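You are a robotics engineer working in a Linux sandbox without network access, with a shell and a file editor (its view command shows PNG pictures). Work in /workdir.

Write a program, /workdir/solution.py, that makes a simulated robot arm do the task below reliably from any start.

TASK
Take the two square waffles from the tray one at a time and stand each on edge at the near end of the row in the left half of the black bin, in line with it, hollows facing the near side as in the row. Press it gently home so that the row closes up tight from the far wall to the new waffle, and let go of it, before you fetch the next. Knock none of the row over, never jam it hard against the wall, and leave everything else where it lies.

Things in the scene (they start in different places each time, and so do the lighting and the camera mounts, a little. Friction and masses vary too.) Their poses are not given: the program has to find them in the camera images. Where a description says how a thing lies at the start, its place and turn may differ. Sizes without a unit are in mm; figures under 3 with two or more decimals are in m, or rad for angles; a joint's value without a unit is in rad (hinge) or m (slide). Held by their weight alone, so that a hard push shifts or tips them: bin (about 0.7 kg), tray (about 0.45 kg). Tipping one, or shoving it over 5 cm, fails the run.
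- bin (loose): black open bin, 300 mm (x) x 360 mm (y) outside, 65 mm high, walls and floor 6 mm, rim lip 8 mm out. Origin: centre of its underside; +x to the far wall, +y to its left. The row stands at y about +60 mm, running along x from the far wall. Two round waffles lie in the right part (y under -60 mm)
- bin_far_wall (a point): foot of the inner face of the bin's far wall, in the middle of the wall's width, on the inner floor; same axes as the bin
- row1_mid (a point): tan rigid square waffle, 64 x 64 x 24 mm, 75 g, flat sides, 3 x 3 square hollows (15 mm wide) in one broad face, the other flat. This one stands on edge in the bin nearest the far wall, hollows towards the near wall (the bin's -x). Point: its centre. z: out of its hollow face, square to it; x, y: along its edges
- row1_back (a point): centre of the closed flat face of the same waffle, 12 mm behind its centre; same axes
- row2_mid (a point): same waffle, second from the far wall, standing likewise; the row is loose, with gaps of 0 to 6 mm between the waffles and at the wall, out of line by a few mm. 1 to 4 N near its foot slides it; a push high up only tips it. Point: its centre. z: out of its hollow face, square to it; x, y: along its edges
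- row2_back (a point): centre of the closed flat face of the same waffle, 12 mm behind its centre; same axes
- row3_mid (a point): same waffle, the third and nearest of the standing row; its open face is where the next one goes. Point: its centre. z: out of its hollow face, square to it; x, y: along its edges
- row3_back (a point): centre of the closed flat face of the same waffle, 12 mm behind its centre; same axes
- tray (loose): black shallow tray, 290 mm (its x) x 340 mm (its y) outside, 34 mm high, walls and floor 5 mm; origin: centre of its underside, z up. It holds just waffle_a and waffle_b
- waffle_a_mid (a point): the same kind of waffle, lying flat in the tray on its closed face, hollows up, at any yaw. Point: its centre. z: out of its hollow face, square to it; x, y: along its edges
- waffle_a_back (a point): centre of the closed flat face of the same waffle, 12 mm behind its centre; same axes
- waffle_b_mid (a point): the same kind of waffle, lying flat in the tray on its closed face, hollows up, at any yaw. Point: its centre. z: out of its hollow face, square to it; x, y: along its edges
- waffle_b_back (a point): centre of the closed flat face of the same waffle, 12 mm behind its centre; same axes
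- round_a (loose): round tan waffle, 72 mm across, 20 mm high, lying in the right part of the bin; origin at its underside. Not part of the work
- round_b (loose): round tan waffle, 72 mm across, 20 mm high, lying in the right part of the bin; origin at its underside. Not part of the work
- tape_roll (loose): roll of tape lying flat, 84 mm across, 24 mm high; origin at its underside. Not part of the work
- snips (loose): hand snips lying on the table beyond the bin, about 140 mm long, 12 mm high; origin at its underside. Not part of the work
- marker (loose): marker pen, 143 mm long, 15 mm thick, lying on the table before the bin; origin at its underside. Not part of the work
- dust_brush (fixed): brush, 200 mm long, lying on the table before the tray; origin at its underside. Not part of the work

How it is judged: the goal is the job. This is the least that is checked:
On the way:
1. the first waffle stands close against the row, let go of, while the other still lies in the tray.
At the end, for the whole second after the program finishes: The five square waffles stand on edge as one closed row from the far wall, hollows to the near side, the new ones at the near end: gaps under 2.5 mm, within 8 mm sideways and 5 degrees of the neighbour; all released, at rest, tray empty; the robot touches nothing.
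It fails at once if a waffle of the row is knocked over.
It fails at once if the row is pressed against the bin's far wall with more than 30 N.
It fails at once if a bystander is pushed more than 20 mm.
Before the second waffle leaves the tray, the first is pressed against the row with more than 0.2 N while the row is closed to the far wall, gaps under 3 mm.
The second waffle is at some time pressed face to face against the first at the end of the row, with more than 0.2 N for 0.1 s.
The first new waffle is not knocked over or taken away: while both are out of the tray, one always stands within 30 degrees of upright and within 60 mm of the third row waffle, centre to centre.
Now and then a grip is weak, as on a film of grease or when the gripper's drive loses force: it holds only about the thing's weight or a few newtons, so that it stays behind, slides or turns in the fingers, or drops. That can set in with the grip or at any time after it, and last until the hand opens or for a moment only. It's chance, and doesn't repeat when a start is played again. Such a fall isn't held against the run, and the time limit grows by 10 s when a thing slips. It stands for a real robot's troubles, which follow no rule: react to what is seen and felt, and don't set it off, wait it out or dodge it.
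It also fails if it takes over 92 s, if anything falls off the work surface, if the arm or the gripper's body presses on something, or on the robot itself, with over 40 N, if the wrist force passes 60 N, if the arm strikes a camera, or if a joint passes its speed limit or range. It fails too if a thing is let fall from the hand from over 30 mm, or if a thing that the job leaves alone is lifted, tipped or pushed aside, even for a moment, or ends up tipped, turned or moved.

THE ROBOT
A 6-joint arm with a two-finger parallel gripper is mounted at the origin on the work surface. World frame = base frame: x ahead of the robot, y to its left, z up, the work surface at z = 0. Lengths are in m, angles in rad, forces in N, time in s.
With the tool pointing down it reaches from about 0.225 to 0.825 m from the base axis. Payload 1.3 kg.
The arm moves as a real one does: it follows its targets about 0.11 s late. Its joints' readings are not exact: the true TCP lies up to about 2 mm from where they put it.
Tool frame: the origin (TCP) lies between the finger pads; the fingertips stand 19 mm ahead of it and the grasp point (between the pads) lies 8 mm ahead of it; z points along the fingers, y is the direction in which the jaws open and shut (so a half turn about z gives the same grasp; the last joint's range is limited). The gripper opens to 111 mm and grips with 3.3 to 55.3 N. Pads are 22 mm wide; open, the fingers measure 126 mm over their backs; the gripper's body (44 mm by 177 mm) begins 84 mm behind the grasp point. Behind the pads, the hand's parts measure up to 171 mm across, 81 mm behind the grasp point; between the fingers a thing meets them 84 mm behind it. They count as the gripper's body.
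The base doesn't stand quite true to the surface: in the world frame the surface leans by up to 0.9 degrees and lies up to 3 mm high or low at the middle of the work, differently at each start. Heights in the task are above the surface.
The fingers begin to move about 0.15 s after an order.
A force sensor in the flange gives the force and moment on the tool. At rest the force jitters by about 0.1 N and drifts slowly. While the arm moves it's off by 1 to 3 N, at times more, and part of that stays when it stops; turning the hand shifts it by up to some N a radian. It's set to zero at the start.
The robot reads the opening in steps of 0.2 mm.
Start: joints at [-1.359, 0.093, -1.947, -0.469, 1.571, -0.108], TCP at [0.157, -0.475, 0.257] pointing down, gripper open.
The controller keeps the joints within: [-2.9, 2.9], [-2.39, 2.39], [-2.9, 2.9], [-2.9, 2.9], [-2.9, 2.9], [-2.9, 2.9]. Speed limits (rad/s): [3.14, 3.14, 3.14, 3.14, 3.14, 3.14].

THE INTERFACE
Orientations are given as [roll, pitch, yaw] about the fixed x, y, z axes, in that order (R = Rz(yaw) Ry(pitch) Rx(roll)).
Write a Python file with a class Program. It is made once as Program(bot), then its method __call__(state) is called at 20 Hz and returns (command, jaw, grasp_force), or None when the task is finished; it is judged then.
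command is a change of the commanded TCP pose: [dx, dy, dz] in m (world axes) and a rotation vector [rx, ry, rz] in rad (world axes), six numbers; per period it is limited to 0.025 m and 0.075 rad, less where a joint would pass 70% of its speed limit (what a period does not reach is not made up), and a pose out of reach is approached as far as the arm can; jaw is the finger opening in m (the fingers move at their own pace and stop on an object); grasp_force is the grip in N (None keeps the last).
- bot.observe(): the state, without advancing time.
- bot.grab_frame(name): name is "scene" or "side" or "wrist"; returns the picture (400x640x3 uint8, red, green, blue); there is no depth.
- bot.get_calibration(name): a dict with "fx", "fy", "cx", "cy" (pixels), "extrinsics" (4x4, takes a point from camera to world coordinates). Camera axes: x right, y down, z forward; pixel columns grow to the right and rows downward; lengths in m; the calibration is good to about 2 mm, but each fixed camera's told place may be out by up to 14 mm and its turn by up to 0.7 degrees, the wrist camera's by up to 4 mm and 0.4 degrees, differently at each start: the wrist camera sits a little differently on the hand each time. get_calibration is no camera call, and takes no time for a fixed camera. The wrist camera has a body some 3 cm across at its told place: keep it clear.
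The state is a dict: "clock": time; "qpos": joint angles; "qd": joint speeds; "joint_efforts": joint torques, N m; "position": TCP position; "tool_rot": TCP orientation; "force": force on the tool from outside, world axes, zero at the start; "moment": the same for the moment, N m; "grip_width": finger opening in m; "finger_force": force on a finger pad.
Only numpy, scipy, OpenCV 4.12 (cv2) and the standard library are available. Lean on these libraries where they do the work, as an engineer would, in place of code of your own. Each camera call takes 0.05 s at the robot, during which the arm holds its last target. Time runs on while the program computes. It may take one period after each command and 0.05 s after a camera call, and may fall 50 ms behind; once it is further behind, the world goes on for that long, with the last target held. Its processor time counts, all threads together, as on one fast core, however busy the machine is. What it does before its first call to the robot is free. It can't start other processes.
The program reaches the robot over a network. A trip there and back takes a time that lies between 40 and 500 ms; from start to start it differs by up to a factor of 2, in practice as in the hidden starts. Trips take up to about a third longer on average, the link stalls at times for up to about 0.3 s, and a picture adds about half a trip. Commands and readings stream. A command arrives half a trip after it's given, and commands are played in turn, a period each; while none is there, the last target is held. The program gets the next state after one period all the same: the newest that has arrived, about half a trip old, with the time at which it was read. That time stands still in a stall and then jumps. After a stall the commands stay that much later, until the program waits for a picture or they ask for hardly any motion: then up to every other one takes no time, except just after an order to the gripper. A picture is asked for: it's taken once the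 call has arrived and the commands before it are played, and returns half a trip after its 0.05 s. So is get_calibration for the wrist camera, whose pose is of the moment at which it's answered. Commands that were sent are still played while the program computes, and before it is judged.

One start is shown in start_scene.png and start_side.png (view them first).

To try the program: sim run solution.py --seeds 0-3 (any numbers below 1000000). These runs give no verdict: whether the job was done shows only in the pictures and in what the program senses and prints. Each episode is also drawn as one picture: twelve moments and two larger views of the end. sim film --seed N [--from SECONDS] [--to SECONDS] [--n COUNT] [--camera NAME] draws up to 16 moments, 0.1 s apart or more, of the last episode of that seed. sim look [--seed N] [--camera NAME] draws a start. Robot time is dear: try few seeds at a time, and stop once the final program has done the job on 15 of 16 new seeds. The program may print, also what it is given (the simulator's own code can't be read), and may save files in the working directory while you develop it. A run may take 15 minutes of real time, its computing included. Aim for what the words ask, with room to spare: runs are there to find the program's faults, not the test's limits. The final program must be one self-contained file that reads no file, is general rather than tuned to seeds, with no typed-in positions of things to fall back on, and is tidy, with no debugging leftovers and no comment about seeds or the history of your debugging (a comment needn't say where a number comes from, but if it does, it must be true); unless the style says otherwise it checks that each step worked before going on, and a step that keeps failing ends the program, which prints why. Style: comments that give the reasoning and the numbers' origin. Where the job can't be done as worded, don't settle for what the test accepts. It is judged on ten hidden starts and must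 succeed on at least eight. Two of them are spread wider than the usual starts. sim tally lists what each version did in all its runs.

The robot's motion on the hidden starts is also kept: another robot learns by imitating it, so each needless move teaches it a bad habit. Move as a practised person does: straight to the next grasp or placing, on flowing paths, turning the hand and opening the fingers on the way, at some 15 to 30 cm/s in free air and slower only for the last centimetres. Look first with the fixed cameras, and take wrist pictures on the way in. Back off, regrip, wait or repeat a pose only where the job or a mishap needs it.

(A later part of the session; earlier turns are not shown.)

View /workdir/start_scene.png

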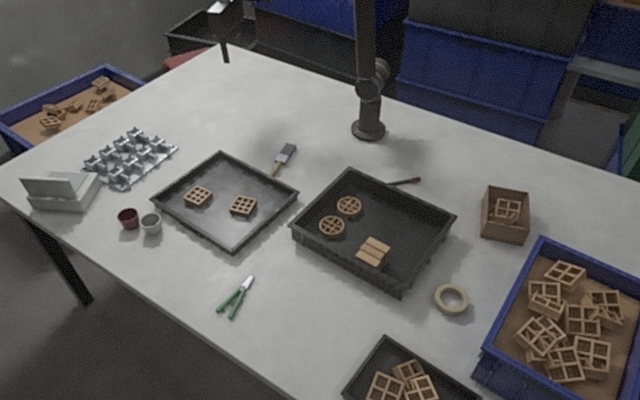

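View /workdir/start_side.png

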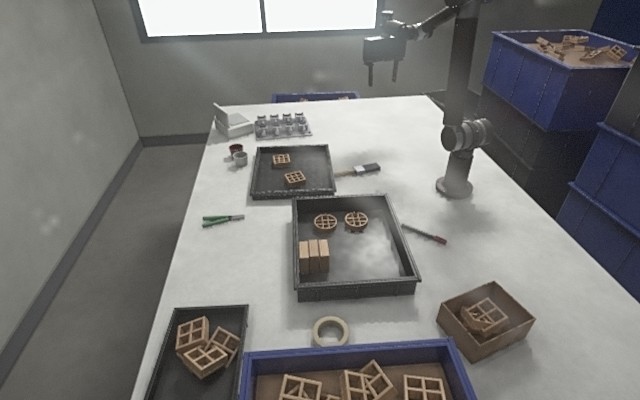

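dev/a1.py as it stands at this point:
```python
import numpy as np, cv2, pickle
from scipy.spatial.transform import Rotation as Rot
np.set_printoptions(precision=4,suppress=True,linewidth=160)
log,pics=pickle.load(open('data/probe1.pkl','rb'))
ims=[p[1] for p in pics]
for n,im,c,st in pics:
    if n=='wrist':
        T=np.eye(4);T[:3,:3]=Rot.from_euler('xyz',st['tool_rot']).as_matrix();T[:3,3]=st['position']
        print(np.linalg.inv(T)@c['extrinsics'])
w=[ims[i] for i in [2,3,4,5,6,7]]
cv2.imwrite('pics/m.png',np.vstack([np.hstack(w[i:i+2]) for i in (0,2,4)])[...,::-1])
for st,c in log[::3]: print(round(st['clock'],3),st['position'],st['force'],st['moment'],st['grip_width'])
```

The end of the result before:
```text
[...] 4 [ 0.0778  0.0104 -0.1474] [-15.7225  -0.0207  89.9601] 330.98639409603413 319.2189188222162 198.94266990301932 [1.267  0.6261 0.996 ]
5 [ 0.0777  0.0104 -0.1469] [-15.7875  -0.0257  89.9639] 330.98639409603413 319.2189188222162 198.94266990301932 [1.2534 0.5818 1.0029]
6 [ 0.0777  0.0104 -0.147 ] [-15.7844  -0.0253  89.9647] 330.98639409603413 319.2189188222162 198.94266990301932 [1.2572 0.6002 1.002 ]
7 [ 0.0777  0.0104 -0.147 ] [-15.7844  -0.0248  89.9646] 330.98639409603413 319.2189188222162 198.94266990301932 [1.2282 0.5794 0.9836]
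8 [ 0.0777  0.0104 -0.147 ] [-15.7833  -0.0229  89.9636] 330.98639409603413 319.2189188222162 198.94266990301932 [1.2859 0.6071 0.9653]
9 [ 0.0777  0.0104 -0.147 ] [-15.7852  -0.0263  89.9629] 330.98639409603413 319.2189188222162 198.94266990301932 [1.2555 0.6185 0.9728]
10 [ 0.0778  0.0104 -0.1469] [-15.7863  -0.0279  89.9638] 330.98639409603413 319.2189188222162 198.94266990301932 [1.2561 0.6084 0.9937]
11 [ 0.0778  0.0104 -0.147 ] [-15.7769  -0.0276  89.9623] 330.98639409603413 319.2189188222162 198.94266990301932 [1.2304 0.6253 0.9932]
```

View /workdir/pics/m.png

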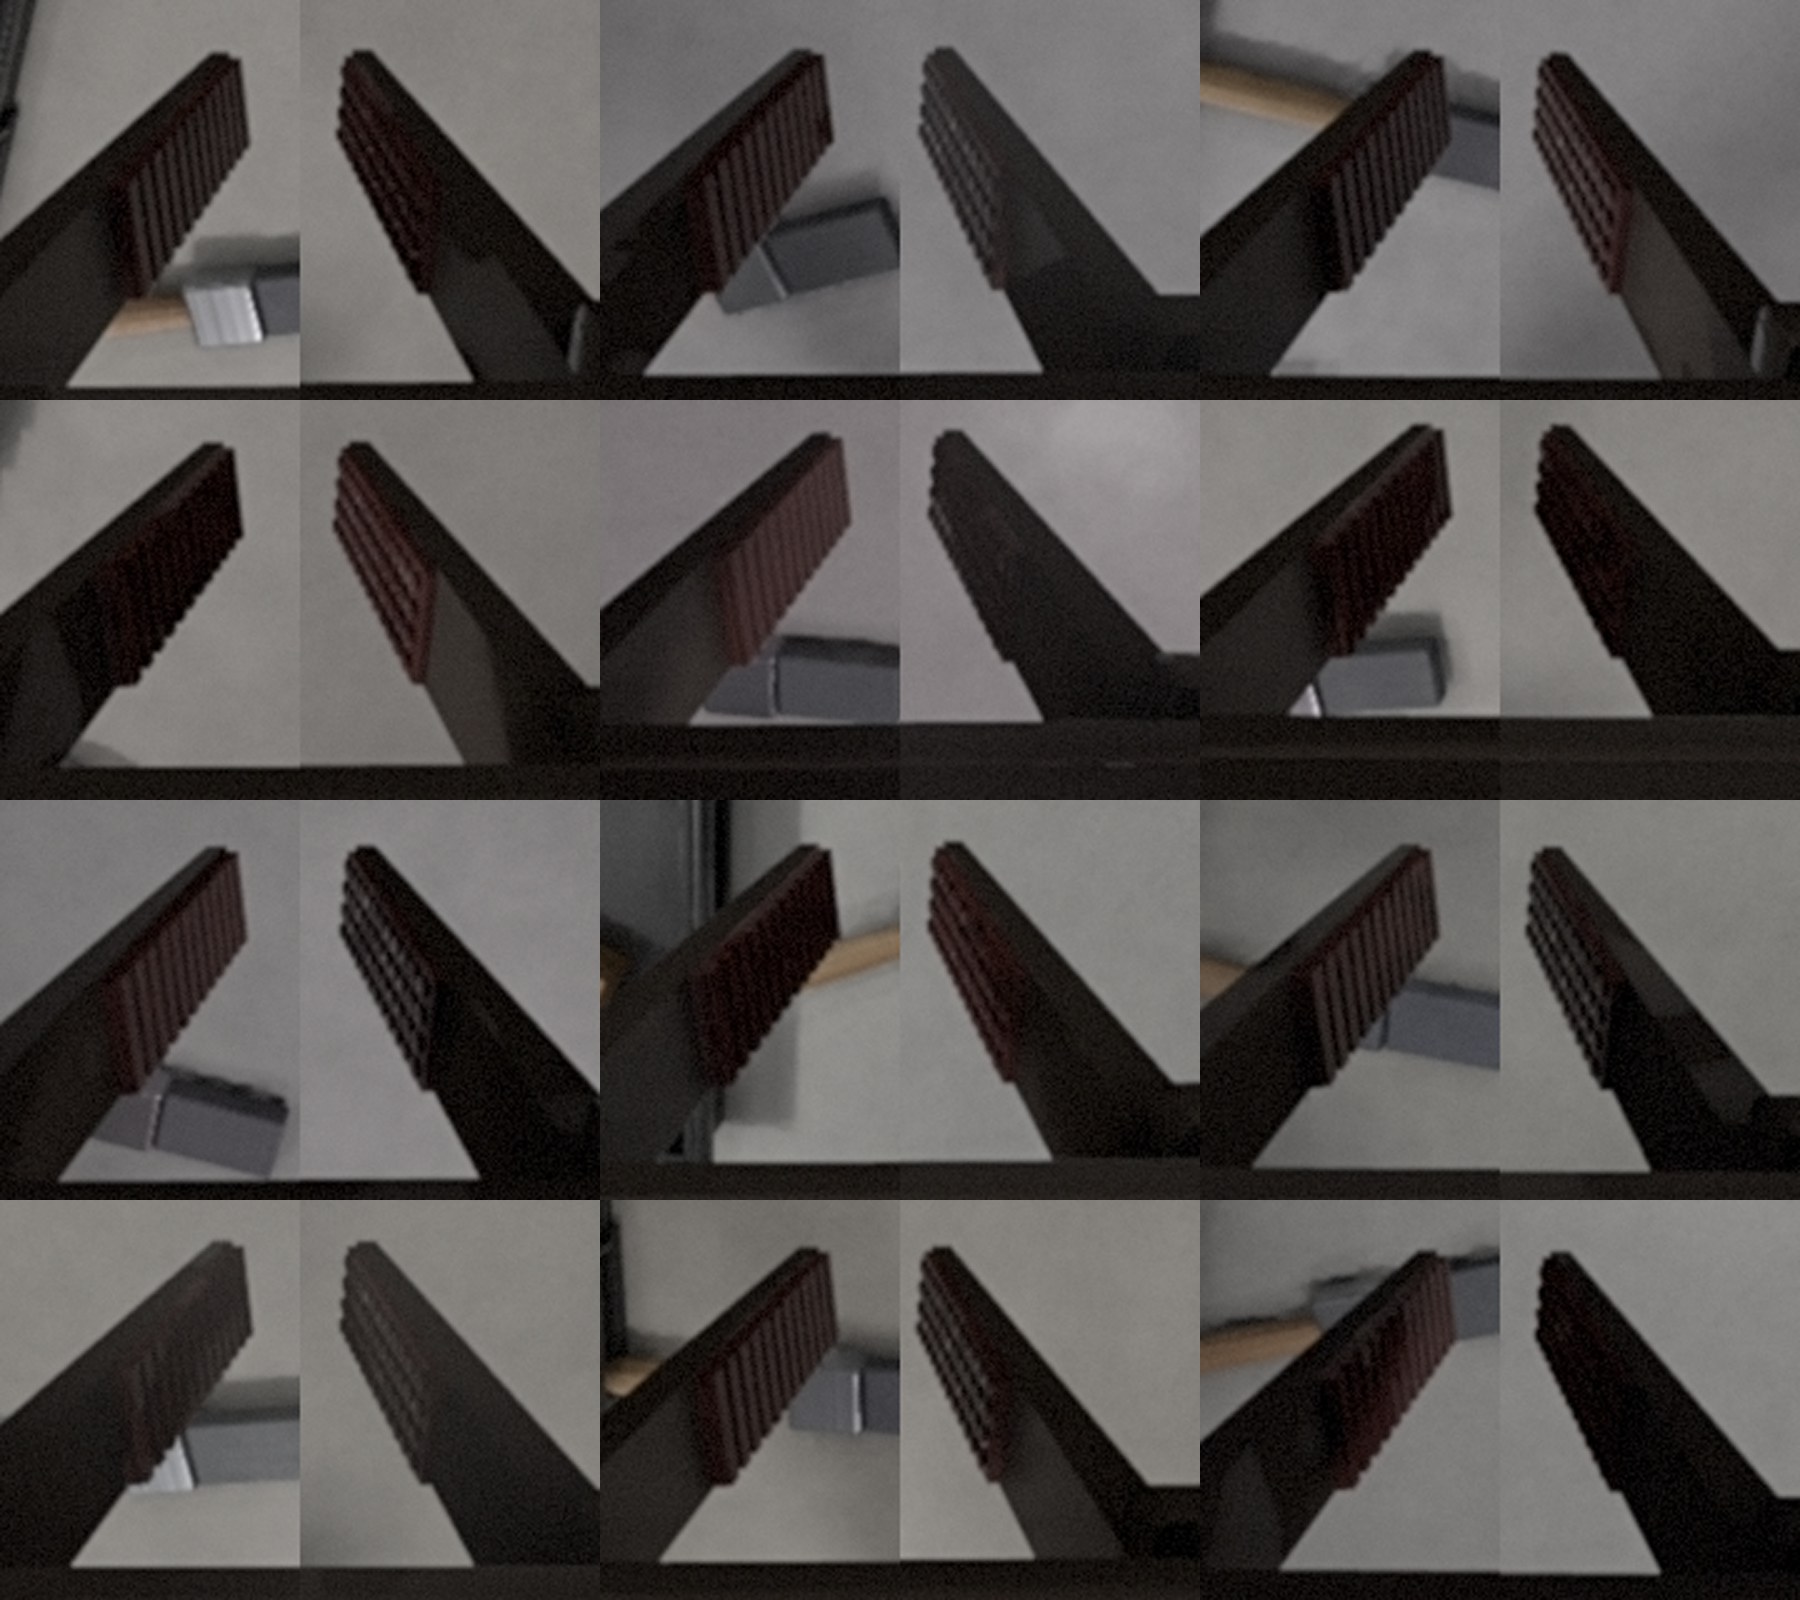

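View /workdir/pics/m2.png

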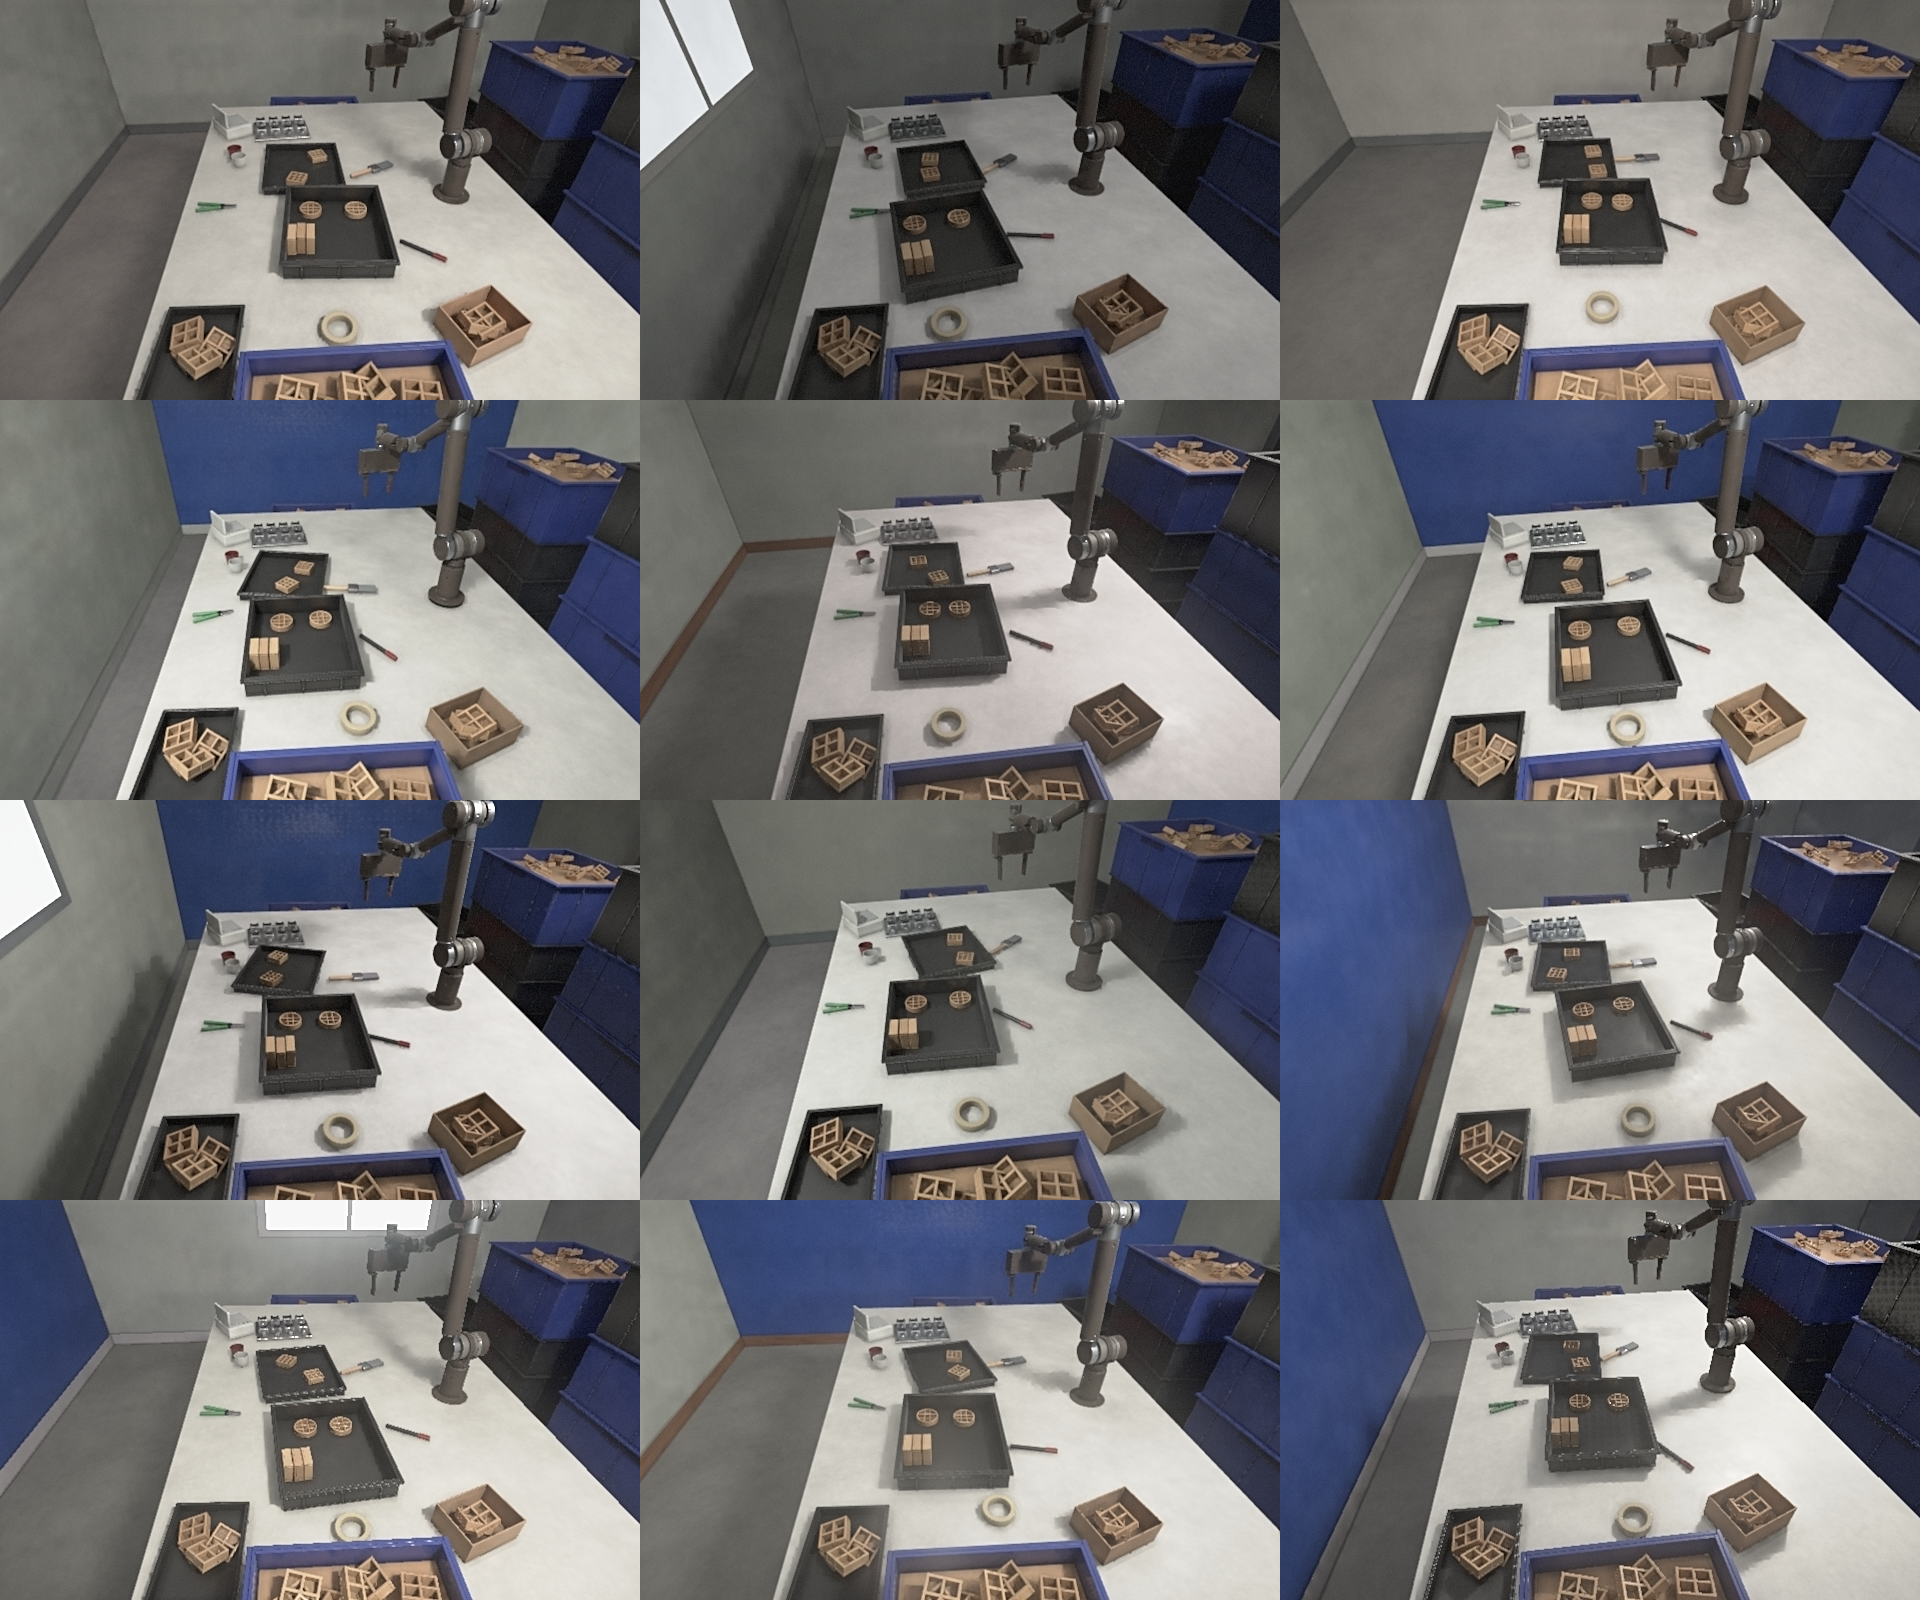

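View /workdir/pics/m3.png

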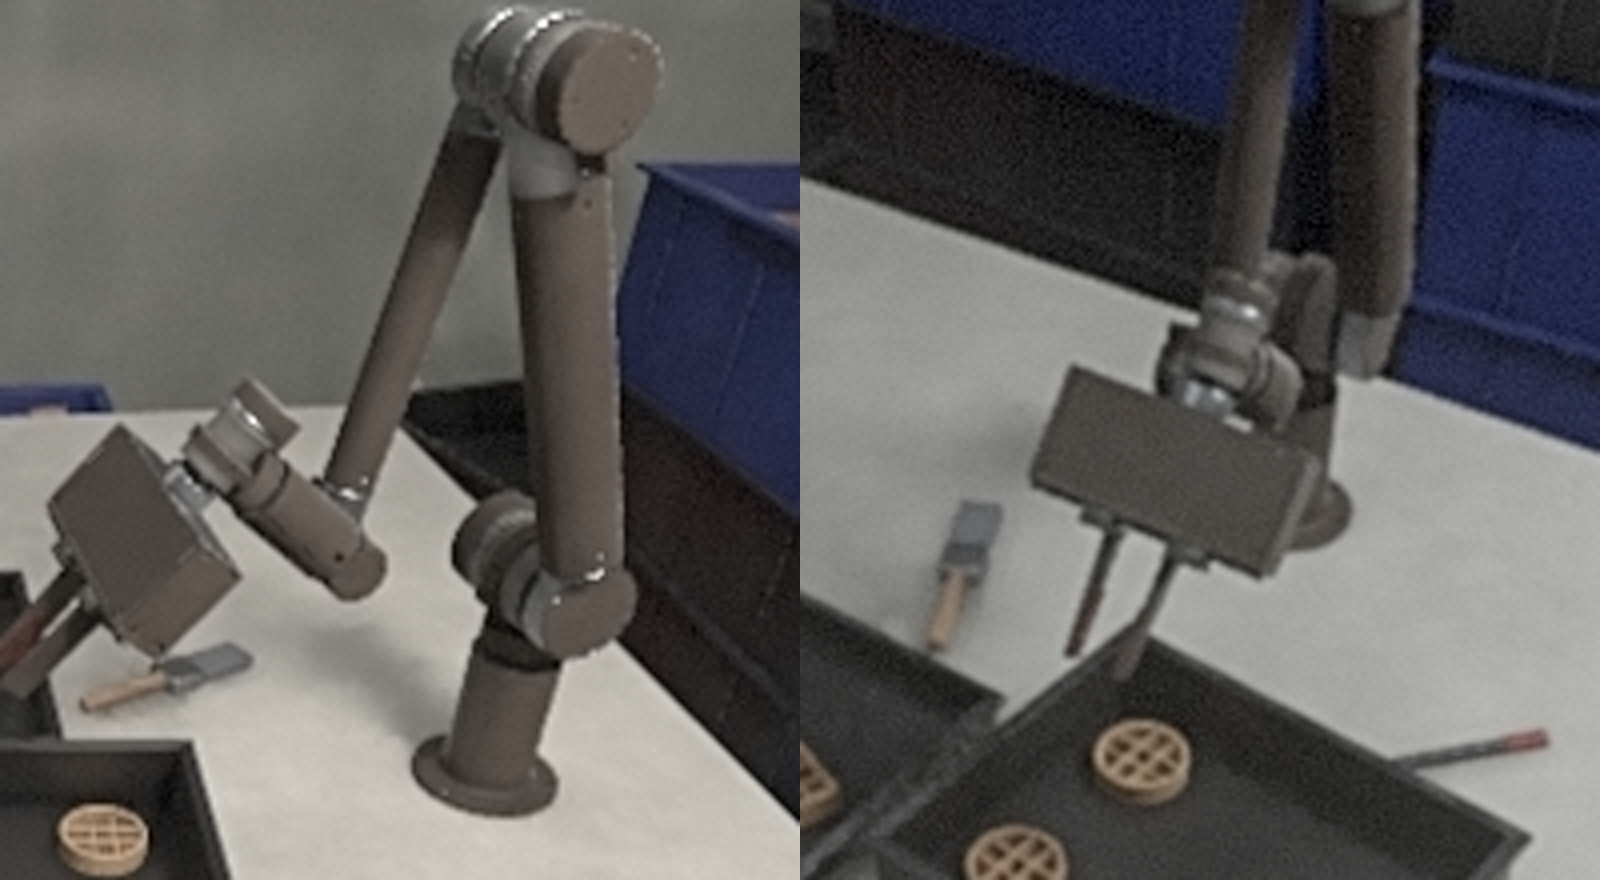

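```bash
cd /workdir; python3 - <<'E'
import pickle,numpy as np,cv2
log,pics=pickle.load(open('data/probe1.pkl','rb'))
z=lambda im,x,y:cv2.resize(im[y:y+130,x:x+130],None,fx=5,fy=5,interpolation=cv2.INTER_CUBIC)
a=[z(pics[4][1],290,50),z(pics[6][1],105,110),z(pics[6][1],330,140)]
b=[np.repeat(np.clip((x[...,0].astype(float)-x[...,2])*2.5+20,0,255).astype(np.uint8)[...,None],3,2) for x in a]
cv2.imwrite('pics/m.png',np.vstack([np.hstack(a),np.hstack(b)])[...,::-1])
S=[]
for s in range(12):
    d=pickle.load(open(f'data/start{s}.pkl','rb'))
    S.append(cv2.resize(d['scene'][0][120:330,130:470],None,fx=1.8,fy=1.8,interpolation=cv2.INTER_CUBIC))
cv2.imwrite('pics/m2.png',np.vstack([np.hstack(S[i:i+3]) for i in (0,3,6,9)])[...,::-1])
E
```

View /workdir/pics/m.png

View /workdir/pics/m2.png

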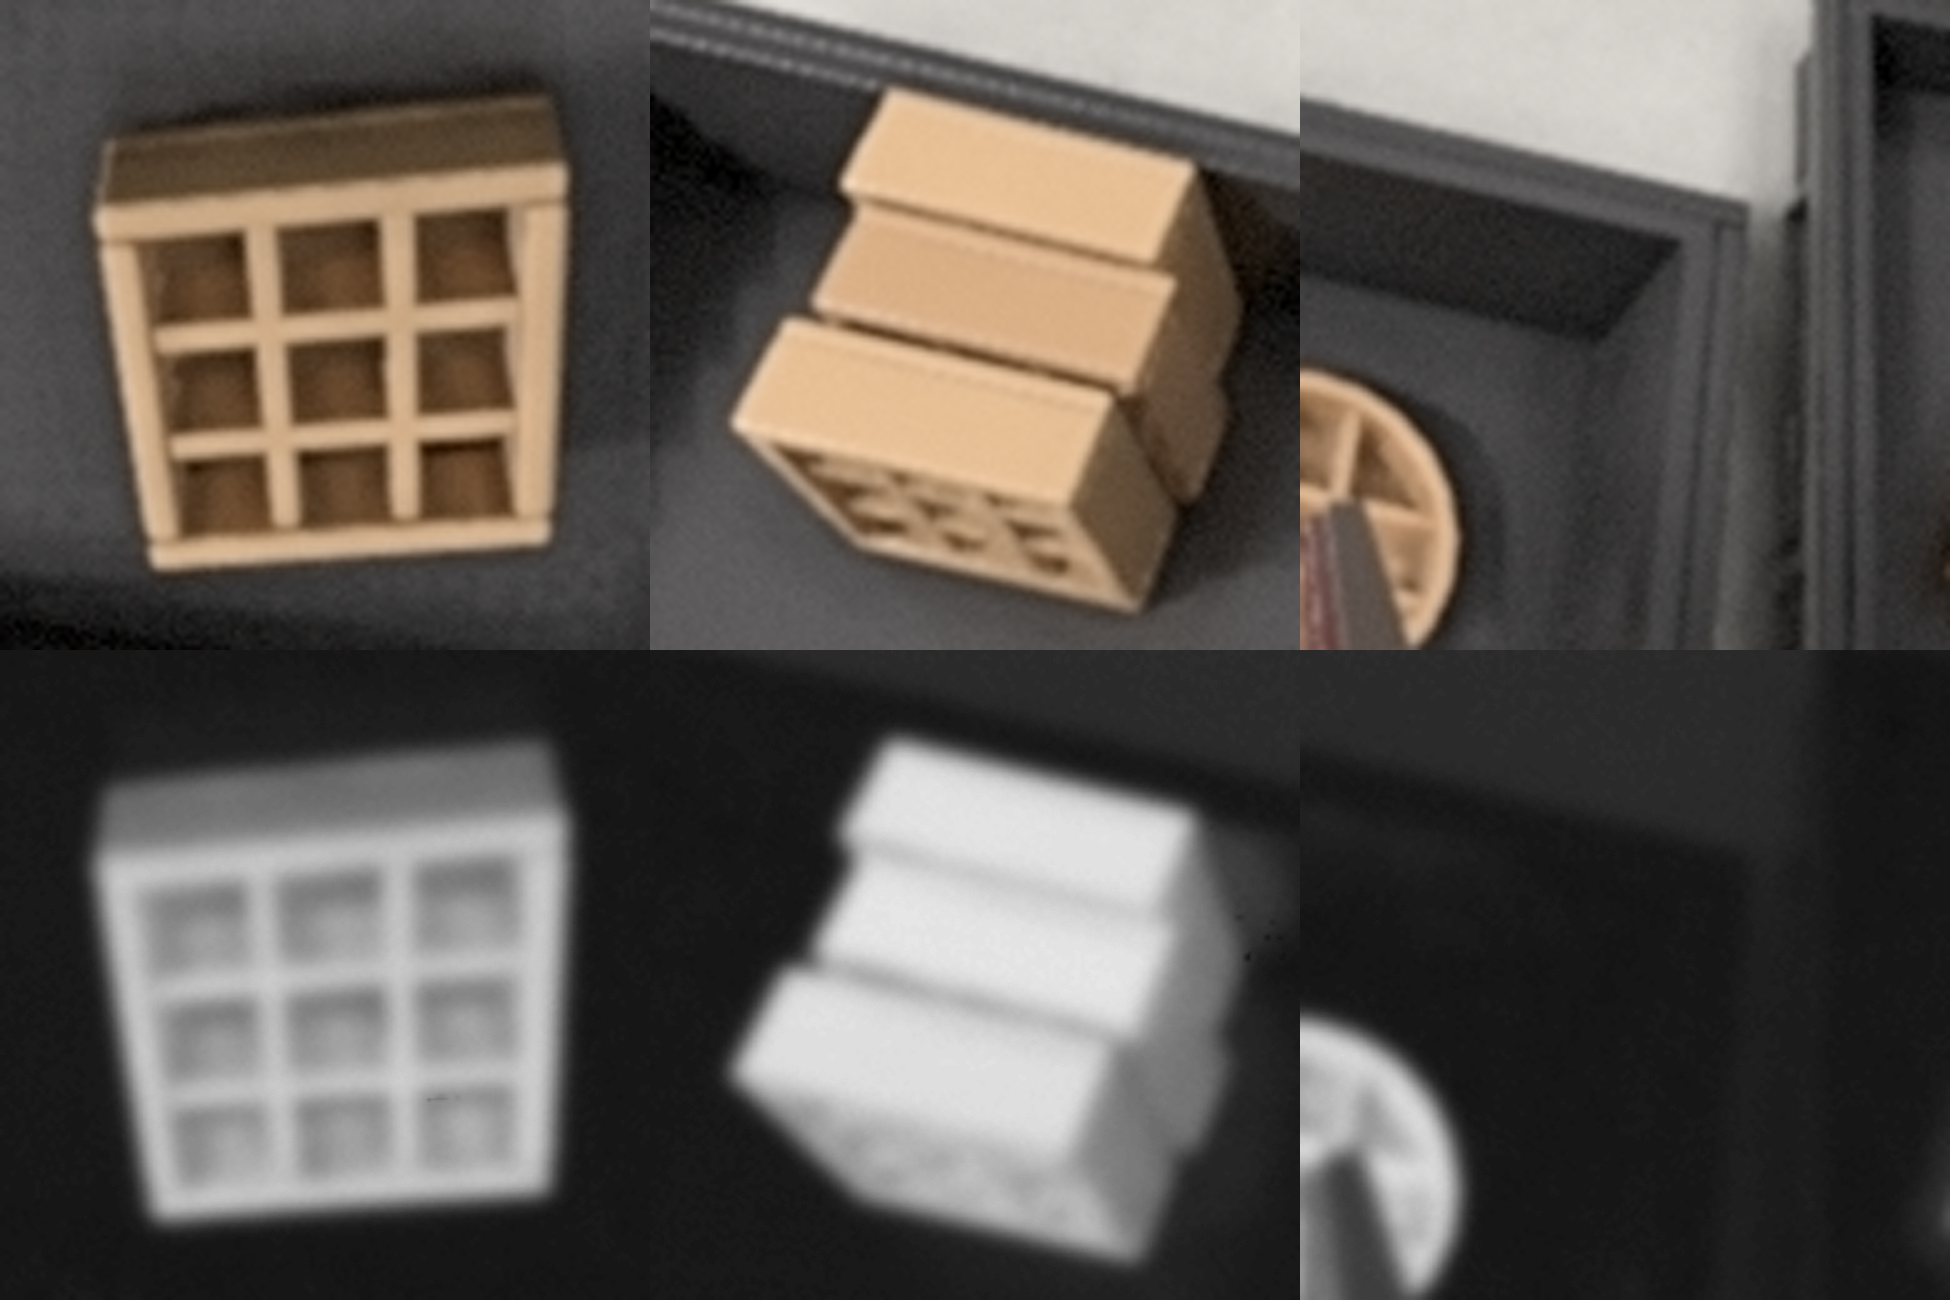

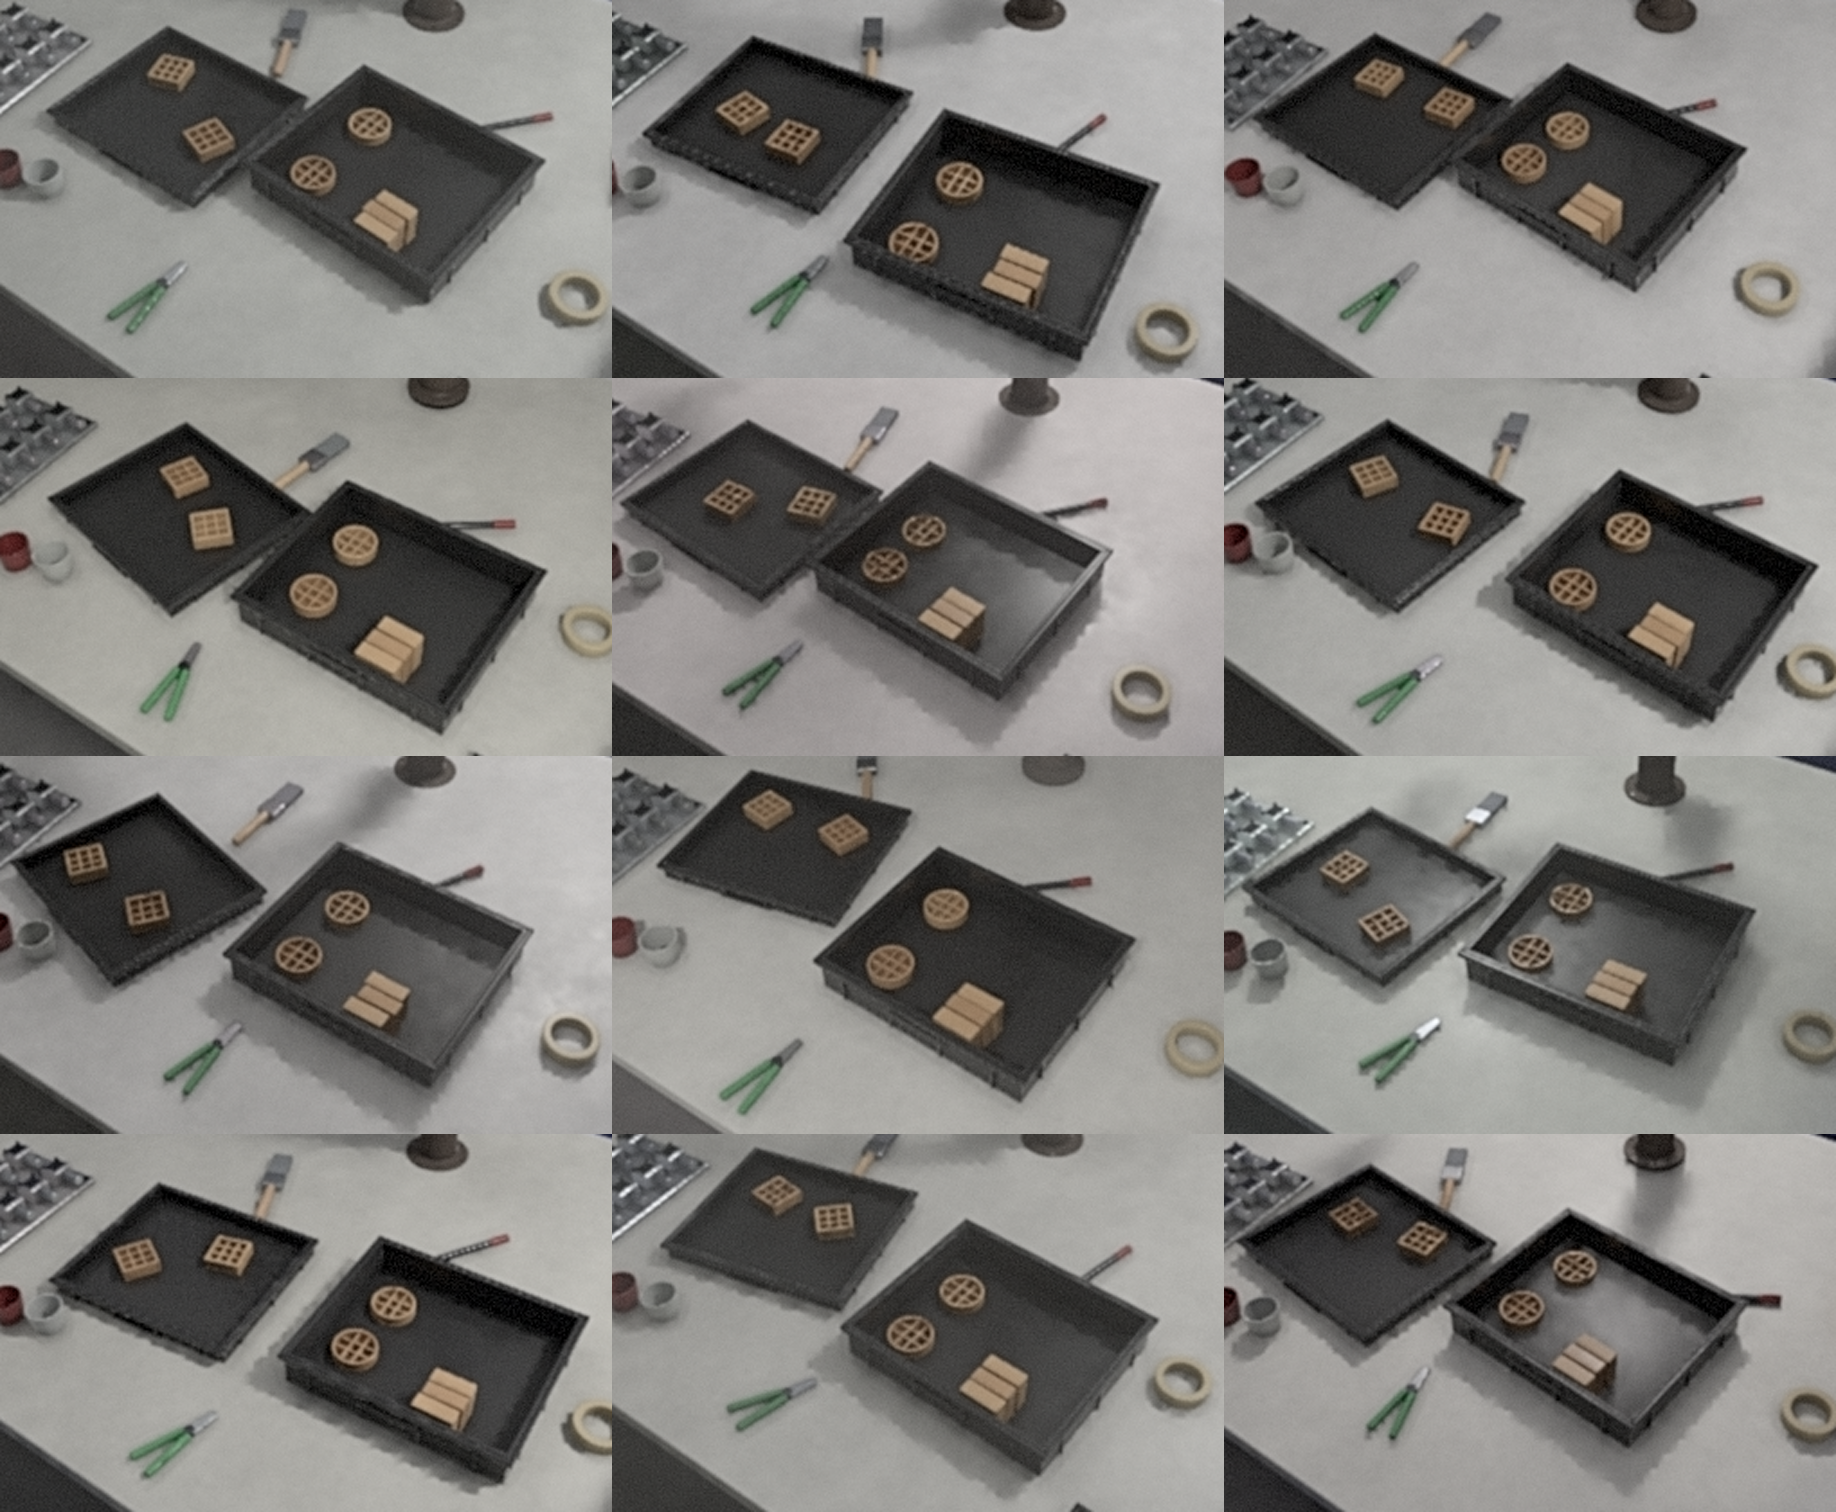

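```bash
cd /workdir; cat > dev/kin.py <<'E'
import numpy as np
from scipy.spatial.transform import Rotation as Rot
def rz(a): c,s=np.cos(a),np.sin(a); return np.array([[c,-s,0],[s,c,0],[0,0,1]])
def ry(a): c,s=np.cos(a),np.sin(a); return np.array([[c,0,s],[0,1,0],[-s,0,c]])
D=np.array([[0,-1,0],[0,0,-1],[1,0,0.]])
def fk(q):
    R1=rz(q[0]);a=[q[1],q[1]-q[2],q[1]-q[2]+q[3]]
    R=R1@ry(a[2])@rz(q[4])@ry(-q[5])@D
    L=np.array([.41059,.33732,.15819])
    return R1@[L@np.sin(a),.0537,.20605+L@np.cos(a)]+.20485*R[:,2],R
def ik(p,R):
    w=p-.20485*R[:,2]; r=np.sqrt(w[0]**2+w[1]**2-.0537**2); q1=np.arctan2(w[1],w[0])-np.arctan2(.0537,r)
    M=rz(-q1)@R@D.T
    q5=np.arccos(M[1,1]); s=np.arctan2(M[2,1],-M[0,1]); q6=np.arctan2(-M[1,2],M[1,0])
    x=r-.15819*np.sin(s); z=w[2]-.20605-.15819*np.cos(s)
    e=np.arccos((x*x+z*z-.41059**2-.33732**2)/(2*.41059*.33732))
    q2=np.arctan2(x,z)-np.arctan2(.33732*np.sin(e),.41059+.33732*np.cos(e))
    return np.array([q1,q2,-e,s-q2-e,q5,q6])
E
python3 -c "import matplotlib; print(matplotlib.__version__)"
cat > dev/a3.py <<'E'
import sys; sys.path.insert(0,'dev')
from kin import *
import pickle
np.set_printoptions(precision=1,suppress=True,linewidth=160)
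log,pics=pickle.load(open('data/probe1.pkl','rb'))
p,R=fk(np.array([-1.359, 0.093, -1.947, -0.469, 1.571, -0.108])); print(p*1000,ik(p,R)*1000)
T=[];Qc=[]
for st,c in log[:-1]:
    p=p+c[0][:3];R=Rot.from_rotvec(c[0][3:]).as_matrix()@R; Qc.append(ik(p,R))
Qc=np.array(Qc);Q=np.array([s['qpos'] for s,c in log])
for i in range(5,len(Qc),3): print(i,round(log[i][0]['clock'],2),(Q[i]-(Qc[i-4]*.5+Qc[i-5]*.5))*1000,(Qc[i-4]-Qc[i-5])*20*100,(fk(Q[i])[0]-fk((Qc[i-4]*.5+Qc[i-5]*.5))[0])*1000)
E
python3 dev/a3.py
```

```text
[ 157.  -474.7  257.5] [-1359.    93. -1947.  -469.  1571.  -108.]
5 0.64 [ 1.1 -0.1 -7.   9.5  3.5  0.5] [ 0.6 -0.2 -0.4 -0.1 -0.  -0.1] [ 0.3  4.7 -4.6]
8 0.78 [-0.6 -1.  -4.8  5.6 -2.1  0.5] [ 4.9 -1.7 -2.8 -1.1 -0.  -0.8] [-1.3  2.7 -2.6]
11 0.93 [-1.5 -1.9 -0.6  1.6 -6.8  0.1] [11.9 -3.9 -6.5 -2.6 -0.  -1.7] [-2.2  0.1  0.4]
14 1.08 [ 4.6 -2.3 -2.6  0.1 -3.8 -0.3] [ 20.5  -6.  -10.3  -4.3  -0.   -2.6] [ 1.1  1.7 -0.1]
17 1.23 [ 9.4 -2.5 -3.7 -1.2 -2.2 -0.3] [ 29.7  -7.1 -13.   -5.8  -0.   -2.9] [ 3.4  2.9 -0.3]
20 1.38 [12.7 -2.2 -3.7 -1.5 -2.2 -0.1] [ 38.5  -6.6 -13.6  -7.   -0.   -2.5] [ 4.7  3.6 -0.4]
23 1.53 [14.8 -1.5 -2.9 -1.6 -2.2  0.2] [ 45.8  -4.2 -12.   -7.9  -0.   -1.6] [ 5.4  4.1 -0.4]
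26 1.69 [20.2 -0.2 -2.3 -2.2 -2.1  0.4] [50.8 -0.2 -8.5 -8.2 -0.  -0.5] [ 7.3  5.6 -0.6]
29 1.83 [16.1 -3.5 -0.4 -1.3 -1.8  0.5] [52.4  4.5 -3.7 -8.1  0.   0.1] [5.6 4.6 1.6]
32 1.98 [16.2 -7.1  0.4 -1.3 -0.3  0.3] [50.4  8.7  1.3 -7.4  0.   0.1] [5.7 5.1 3.7]
35 2.14 [23.2 -6.  -4.5 -1.3  5.   0.2] [45.1 11.4  5.2 -6.2 -0.  -0.4] [ 7.2 10.1  1.1]
38 2.28 [19.4 -7.  -8.2 -0.2  5.1  0. ] [37.3 12.1  7.4 -4.7 -0.  -1. ] [ 4.4 10.3 -0.2]
41 2.43 [16.9 -7.1 -7.6  0.1 12.  -0. ] [28.1 10.7  7.5 -3.2 -0.  -1.3] [ 4.3 10.6  0. ]
44 2.58 [10.6 -3.7 -3.5 -0.2  5.9  0.1] [18.6  7.9  6.  -1.9 -0.  -1.2] [2.7 6.1 0.3]
47 2.74 [ 5.4 -0.9 -1.1 -0.2  2.6  0.2] [10.   4.5  3.5 -0.9 -0.  -0.8] [ 1.5  2.9 -0. ]
50 2.88 [ 1.2 -0.5 -0.7 -0.1  1.2  0.4] [ 3.3  1.5  1.2 -0.3 -0.  -0.3] [ 0.3  0.9 -0.1]
53 3.03 [-0.2 -0.2 -0.3 -0.1  0.4  0.4] [ 0.1  0.   0.  -0.  -0.  -0. ] [-0.1  0.1 -0. ]
56 3.18 [-0.2  0.  -0.1 -0.2  0.1  0.4] [0. 0. 0. 0. 0. 0.] [-0.  -0.1 -0. ]
59 3.33 [-0.2  0.   0.1 -0.1 -0.   0.4] [0. 0. 0. 0. 0. 0.] [-0.  -0.1  0. ]
62 3.65 [ 0.3  0.   0.1 -0.2 -0.1  0.4] [0. 0. 0. 0. 0. 0.] [0.1 0.1 0. ]
65 3.8 [ 0.8 -0.   0.  -0.3 -0.1 -0.1] [ 0.1  0.3  0.4  0.6 -0.2 -0.6] [0.3 0.3 0.1]
68 3.95 [ 1.   1.   1.8 -1.7 -0.9 -1.8] [ 0.9  2.3  3.   4.8 -1.4 -4.6] [ 1.  -0.4  0.5]
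71 4.1 [ 1.4  2.3  2.9  2.4 -1.6 -3.9] [  2.2   5.6   7.4  11.5  -3.6 -11.1] [ 0.7 -0.1 -0.2]
74 4.25 [ 1.8  3.6  4.5  5.6 -2.4 -6.1] [  3.8   9.7  12.5  19.2  -6.3 -18.5] [ 0.7 -0.  -0.7]
77 4.41 [  2.8   6.1   7.5  10.4  -4.2 -10.4] [  5.6  14.   17.6  26.6  -9.5 -25.6] [ 0.9  0.  -1.3]
80 4.56 [  3.4   7.6   9.1  12.4  -5.3 -12.3] [  7.4  18.   22.1  32.6 -12.9 -31.5] [ 1.   0.  -1.6]
83 4.7 [  3.1   6.9   7.9  10.2  -4.8 -10.3] [  8.9  21.4  25.4  36.4 -16.1 -35.4] [ 1.   0.  -1.5]
86 4.85 [  3.3   7.5   8.2  10.1  -5.1 -10.5] [ 10.1  23.7  27.2  37.9 -18.8 -37.2] [ 1.1  0.  -1.6]
89 5.0 [  3.4   7.7   8.    9.4  -5.1 -10.1] [ 10.6  24.5  27.3  36.9 -20.4 -36.8] [ 1.1  0.1 -1.7]
92 5.15 [ 3.3  7.5  7.4  8.1 -4.7 -9.2] [ 10.5  23.8  25.7  33.9 -20.7 -34.4] [ 1.2  0.1 -1.6]
95 5.3 [ 3.   6.8  6.4  6.5 -3.9 -7.9] [  9.7  21.7  22.6  29.3 -19.6 -30.4] [ 1.1  0.2 -1.6]
98 5.45 [ 2.6  5.5  5.   5.3 -3.6 -6.3] [  8.3  18.2  18.5  23.7 -17.  -25.1] [ 0.9  0.2 -1.3]
101 5.6 [ 2.   4.   3.6  3.8 -2.8 -4.5] [  6.4  14.   13.9  17.6 -13.4 -19. ] [ 0.6  0.2 -0.9]
104 5.75 [ 1.4  2.4  2.3  2.3 -1.7 -2.7] [  4.3   9.4   9.2  11.5  -9.2 -12.7] [ 0.5  0.2 -0.5]
107 5.91 [ 1.   1.4  1.4  1.4 -1.1 -1.6] [ 2.3  5.1  4.9  6.1 -5.  -6.8] [ 0.3  0.1 -0.3]
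110 6.05 [ 0.3  0.2  0.3  0.  -0.  -0. ] [ 0.8  1.7  1.6  2.  -1.7 -2.3] [0.2 0.1 0. ]
113 6.2 [ 0.2 -0.2  0.1 -0.2  0.1  0.2] [ 0.   0.1  0.   0.1 -0.1 -0.1] [0.2 0.  0.1]
116 6.35 [ 0.2 -0.1  0.2 -0.1  0.1  0.1] [0. 0. 0. 0. 0. 0.] [0.1 0.  0.1]
119 6.5 [ 0.2 -0.1  0.2 -0.1  0.   0.1] [0. 0. 0. 0. 0. 0.] [0.1 0.1 0.1]
122 6.82 [ 0.3  0.   0.1 -0.1  0.   0.1] [0. 0. 0. 0. 0. 0.] [0.2 0.1 0.1]
125 6.97 [ 0.3 -0.   0.1  0.3 -0.2 -0.2] [-0.1 -0.   0.3  0.6  0.7  1.2] [0.  0.1 0. ]
128 7.12 [1.2 0.1 1.2 2.  1.4 3.8] [-1.1 -0.2  2.4  4.7  5.3  9.3] [0.5 0.8 0.2]
131 7.27 [3.3 0.6 2.1 4.  4.8 8.4] [-2.6 -0.5  5.4 10.9 12.8 22.2] [ 1.2  2.4 -0. ]
134 7.42 [ 2.1  2.   2.6  5.2  7.1 12.8] [-4.6 -1.3  7.8 16.4 22.  37. ] [ 0.9  2.4 -0.7]
137 7.57 [ 1.3  4.9  2.4  5.3  9.4 16.5] [-6.9 -2.8  8.1 19.1 31.5 51.2] [ 0.8  2.6 -2.2]
140 7.72 [ 0.6  8.9  0.7  4.3 11.2 19.3] [-9.1 -5.3  5.4 17.5 40.2 63. ] [ 0.3  2.9 -4.8]
143 7.87 [ 0.2  8.4 -0.7  1.9 12.2 21.3] [-11.   -8.9  -0.6  11.4  46.9  71.7] [ 0.5  2.8 -4.7]
146 8.02 [-0.1  7.1  5.3 -1.8 12.3 22.4] [-12.1 -13.1  -8.9   2.   50.7  77.2] [ 3.4  0.7 -1.7]
149 8.17 [-0.3  5.9  4.3  0.5  0.1 22.9] [-12.3 -17.  -17.5  -8.7  51.1  79.5] [ 1.1 -1.  -1.5]
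152 8.32 [-0.1  5.1  3.1 -2.1 -2.1 22.8] [-11.4 -19.8 -24.5 -18.5  48.1  78.4] [ 1.  -1.4 -1.5]
155 8.47 [ 0.4  5.   2.6 -3.3 -4.7 21.5] [ -9.8 -20.4 -28.  -25.3  42.1  73.4] [ 0.8 -1.6 -1.5]
158 8.62 [ 1.   5.4  3.3 -3.  -7.7 18.8] [ -7.6 -18.8 -27.5 -27.7  34.   64.4] [ 0.7 -1.8 -1.7]
161 8.77 [  1.7   6.3   4.9  -1.5 -10.5  14.7] [ -5.3 -15.3 -23.4 -25.4  25.   51.4] [ 0.6 -2.1 -1.8]
164 8.92 [  2.3   7.5   6.9   0.9 -13.1  10. ] [ -3.3 -10.6 -16.7 -19.2  16.2  35.8] [ 0.5 -2.3 -2. ]
167 9.07 [ 2.3  6.6  6.1  1.4 -9.2  5.1] [ -1.7  -5.8  -9.4 -11.1   8.5  19.7] [ 0.8 -1.5 -1.6]
170 9.22 [ 1.6  3.5  3.6  1.4 -5.5  1.6] [-0.5 -1.9 -3.2 -3.8  2.8  6.6] [ 0.4 -0.7 -0.9]
173 9.37 [ 0.9  1.5  1.9  0.9 -3.2  0.6] [-0.  -0.1 -0.1 -0.1  0.1  0.2] [ 0.1 -0.4 -0.3]
176 9.45 [ 0.6  0.8  1.2  0.6 -2.2  0.7] [0. 0. 0. 0. 0. 0.] [ 0.1 -0.3 -0.2]
179 9.67 [ 0.3  0.1  0.5  0.2 -0.9  0.7] [0. 0. 0. 0. 0. 0.] [ 0.1 -0.1  0. ]
182 10.02 [ 0.3  0.   0.2 -0.1 -0.3  0.7] [0. 0. 0. 0. 0. 0.] [0.1 0.  0.1]
185 10.17 [ 0.1 -0.3 -0.4 -0.9 -0.2  0.8] [ 0.4 -0.4 -0.7 -1.  -0.2 -0.3] [ 0.1 -0.   0.1]
188 10.32 [-1.9 -1.4 -2.3 -3.7  0.5 -0.2] [ 2.9 -3.4 -5.7 -7.6 -1.4 -2.6] [-0.4 -0.7  0.1]
191 10.47 [-4.4 -3.  -5.1 -7.5 -0.8 -1.8] [  7.2  -8.3 -14.  -18.8  -3.5  -6.5] [-1.2 -1.9  0.1]
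194 10.62 [ -4.3  -4.8  -8.1 -11.9  -1.9  -3.3] [ 12.8 -14.  -24.1 -33.   -6.1 -11.1] [-1.5 -1.8  0.1]
197 10.77 [  0.2  -6.5 -11.  -16.2  -2.7  -4.5] [ 19.2 -19.4 -34.5 -48.7  -9.1 -15.7] [-0.9  0.2  0.2]
200 10.92 [  2.2  -7.7 -13.2 -20.4  -3.5  -5.4] [ 26.1 -23.3 -43.8 -64.9 -12.2 -19.7] [-0.8  1.   0.4]
203 11.07 [  4.4  -8.  -14.8 -24.4  -4.4  -6.1] [ 33.2 -24.5 -51.  -80.5 -15.6 -22.8] [-0.6  1.7  0.6]
206 11.22 [  6.4  -7.3 -15.4 -27.9  -5.2  -6.5] [ 40.1 -22.2 -55.3 -94.9 -19.3 -24.8] [-0.4  2.3  0.7]
209 11.38 [ 12.1  -6.6 -19.8 -39.8  -8.2  -8.9] [  46.4  -15.8  -56.3 -107.3  -23.4  -26. ] [-0.1  4.3  0.9]
212 11.52 [  9.8  -2.4 -13.8 -32.7  -7.   -7. ] [  51.5   -5.3  -53.7 -117.   -27.6  -26.8] [0.1 3.1 1. ]
215 11.67 [ 12.4  -4.2 -12.  -33.5  -7.7  -7.3] [  54.6    7.9  -48.  -122.7  -31.2  -27.8] [0.3 4.  3.3]
218 11.82 [ 22.7  -2.2 -12.4 -42.7  -5.8 -10. ] [  54.9   21.3  -39.8 -123.1  -33.4  -28.8] [0.6 8.9 5.1]
221 11.97 [ 21.    0.7  -8.6 -39.4  -9.1 -10.2] [  52.1   32.   -30.4 -117.2  -33.3  -29.5] [0.5 7.5 5.2]
224 12.12 [ 14.7  -1.4  -3.6 -25.4  -5.2  -7.5] [  46.3   37.2  -21.1 -104.5  -30.7  -29.1] [0.4 5.5 5.3]
227 12.27 [ 12.1  -2.3  -1.4 -19.7   0.   -6.6] [ 38.3  36.4 -13.1 -86.4 -25.8 -26.9] [0.4 5.5 5.3]
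230 12.42 [  9.5  -4.3   0.1 -13.7   9.5  -5. ] [ 29.   30.5  -7.2 -65.3 -19.7 -22.5] [0.2 6.3 5.3]
233 12.57 [  8.5  -5.1   0.6 -11.3  11.2  -4.5] [ 19.7  22.   -3.4 -44.  -13.4 -16.5] [0.1 6.2 5.3]
236 12.72 [ 4.8 -8.4  1.3 -3.8 10.7 -1.5] [ 11.2  12.9  -1.4 -24.9  -7.6  -9.9] [0.1 4.4 5.1]
239 12.87 [ 2.2 -5.2  1.  -0.5  5.7 -0.2] [  4.5   5.2  -0.5 -10.   -3.   -4.1] [0.1 2.2 2.8]
242 13.02 [ 0.7 -2.4  0.8  0.6  2.9  0.4] [ 0.6  0.7 -0.1 -1.3 -0.4 -0.5] [0.1 0.9 1.2]
245 13.17 [ 0.5 -0.7  0.6  0.2  1.2  0.3] [0. 0. 0. 0. 0. 0.] [0.2 0.5 0.4]
248 13.32 [ 0.5 -0.   0.5  0.1  0.5  0.3] [0. 0. 0. 0. 0. 0.] [0.1 0.4 0.2]
Traceback (most recent call last):
  File "<string>", line 1, in <module>
    import matplotlib; print(matplotlib.__version__)
    ^^^^^^^^^^^^^^^^^
ModuleNotFoundError: No module named 'matplotlib'
```

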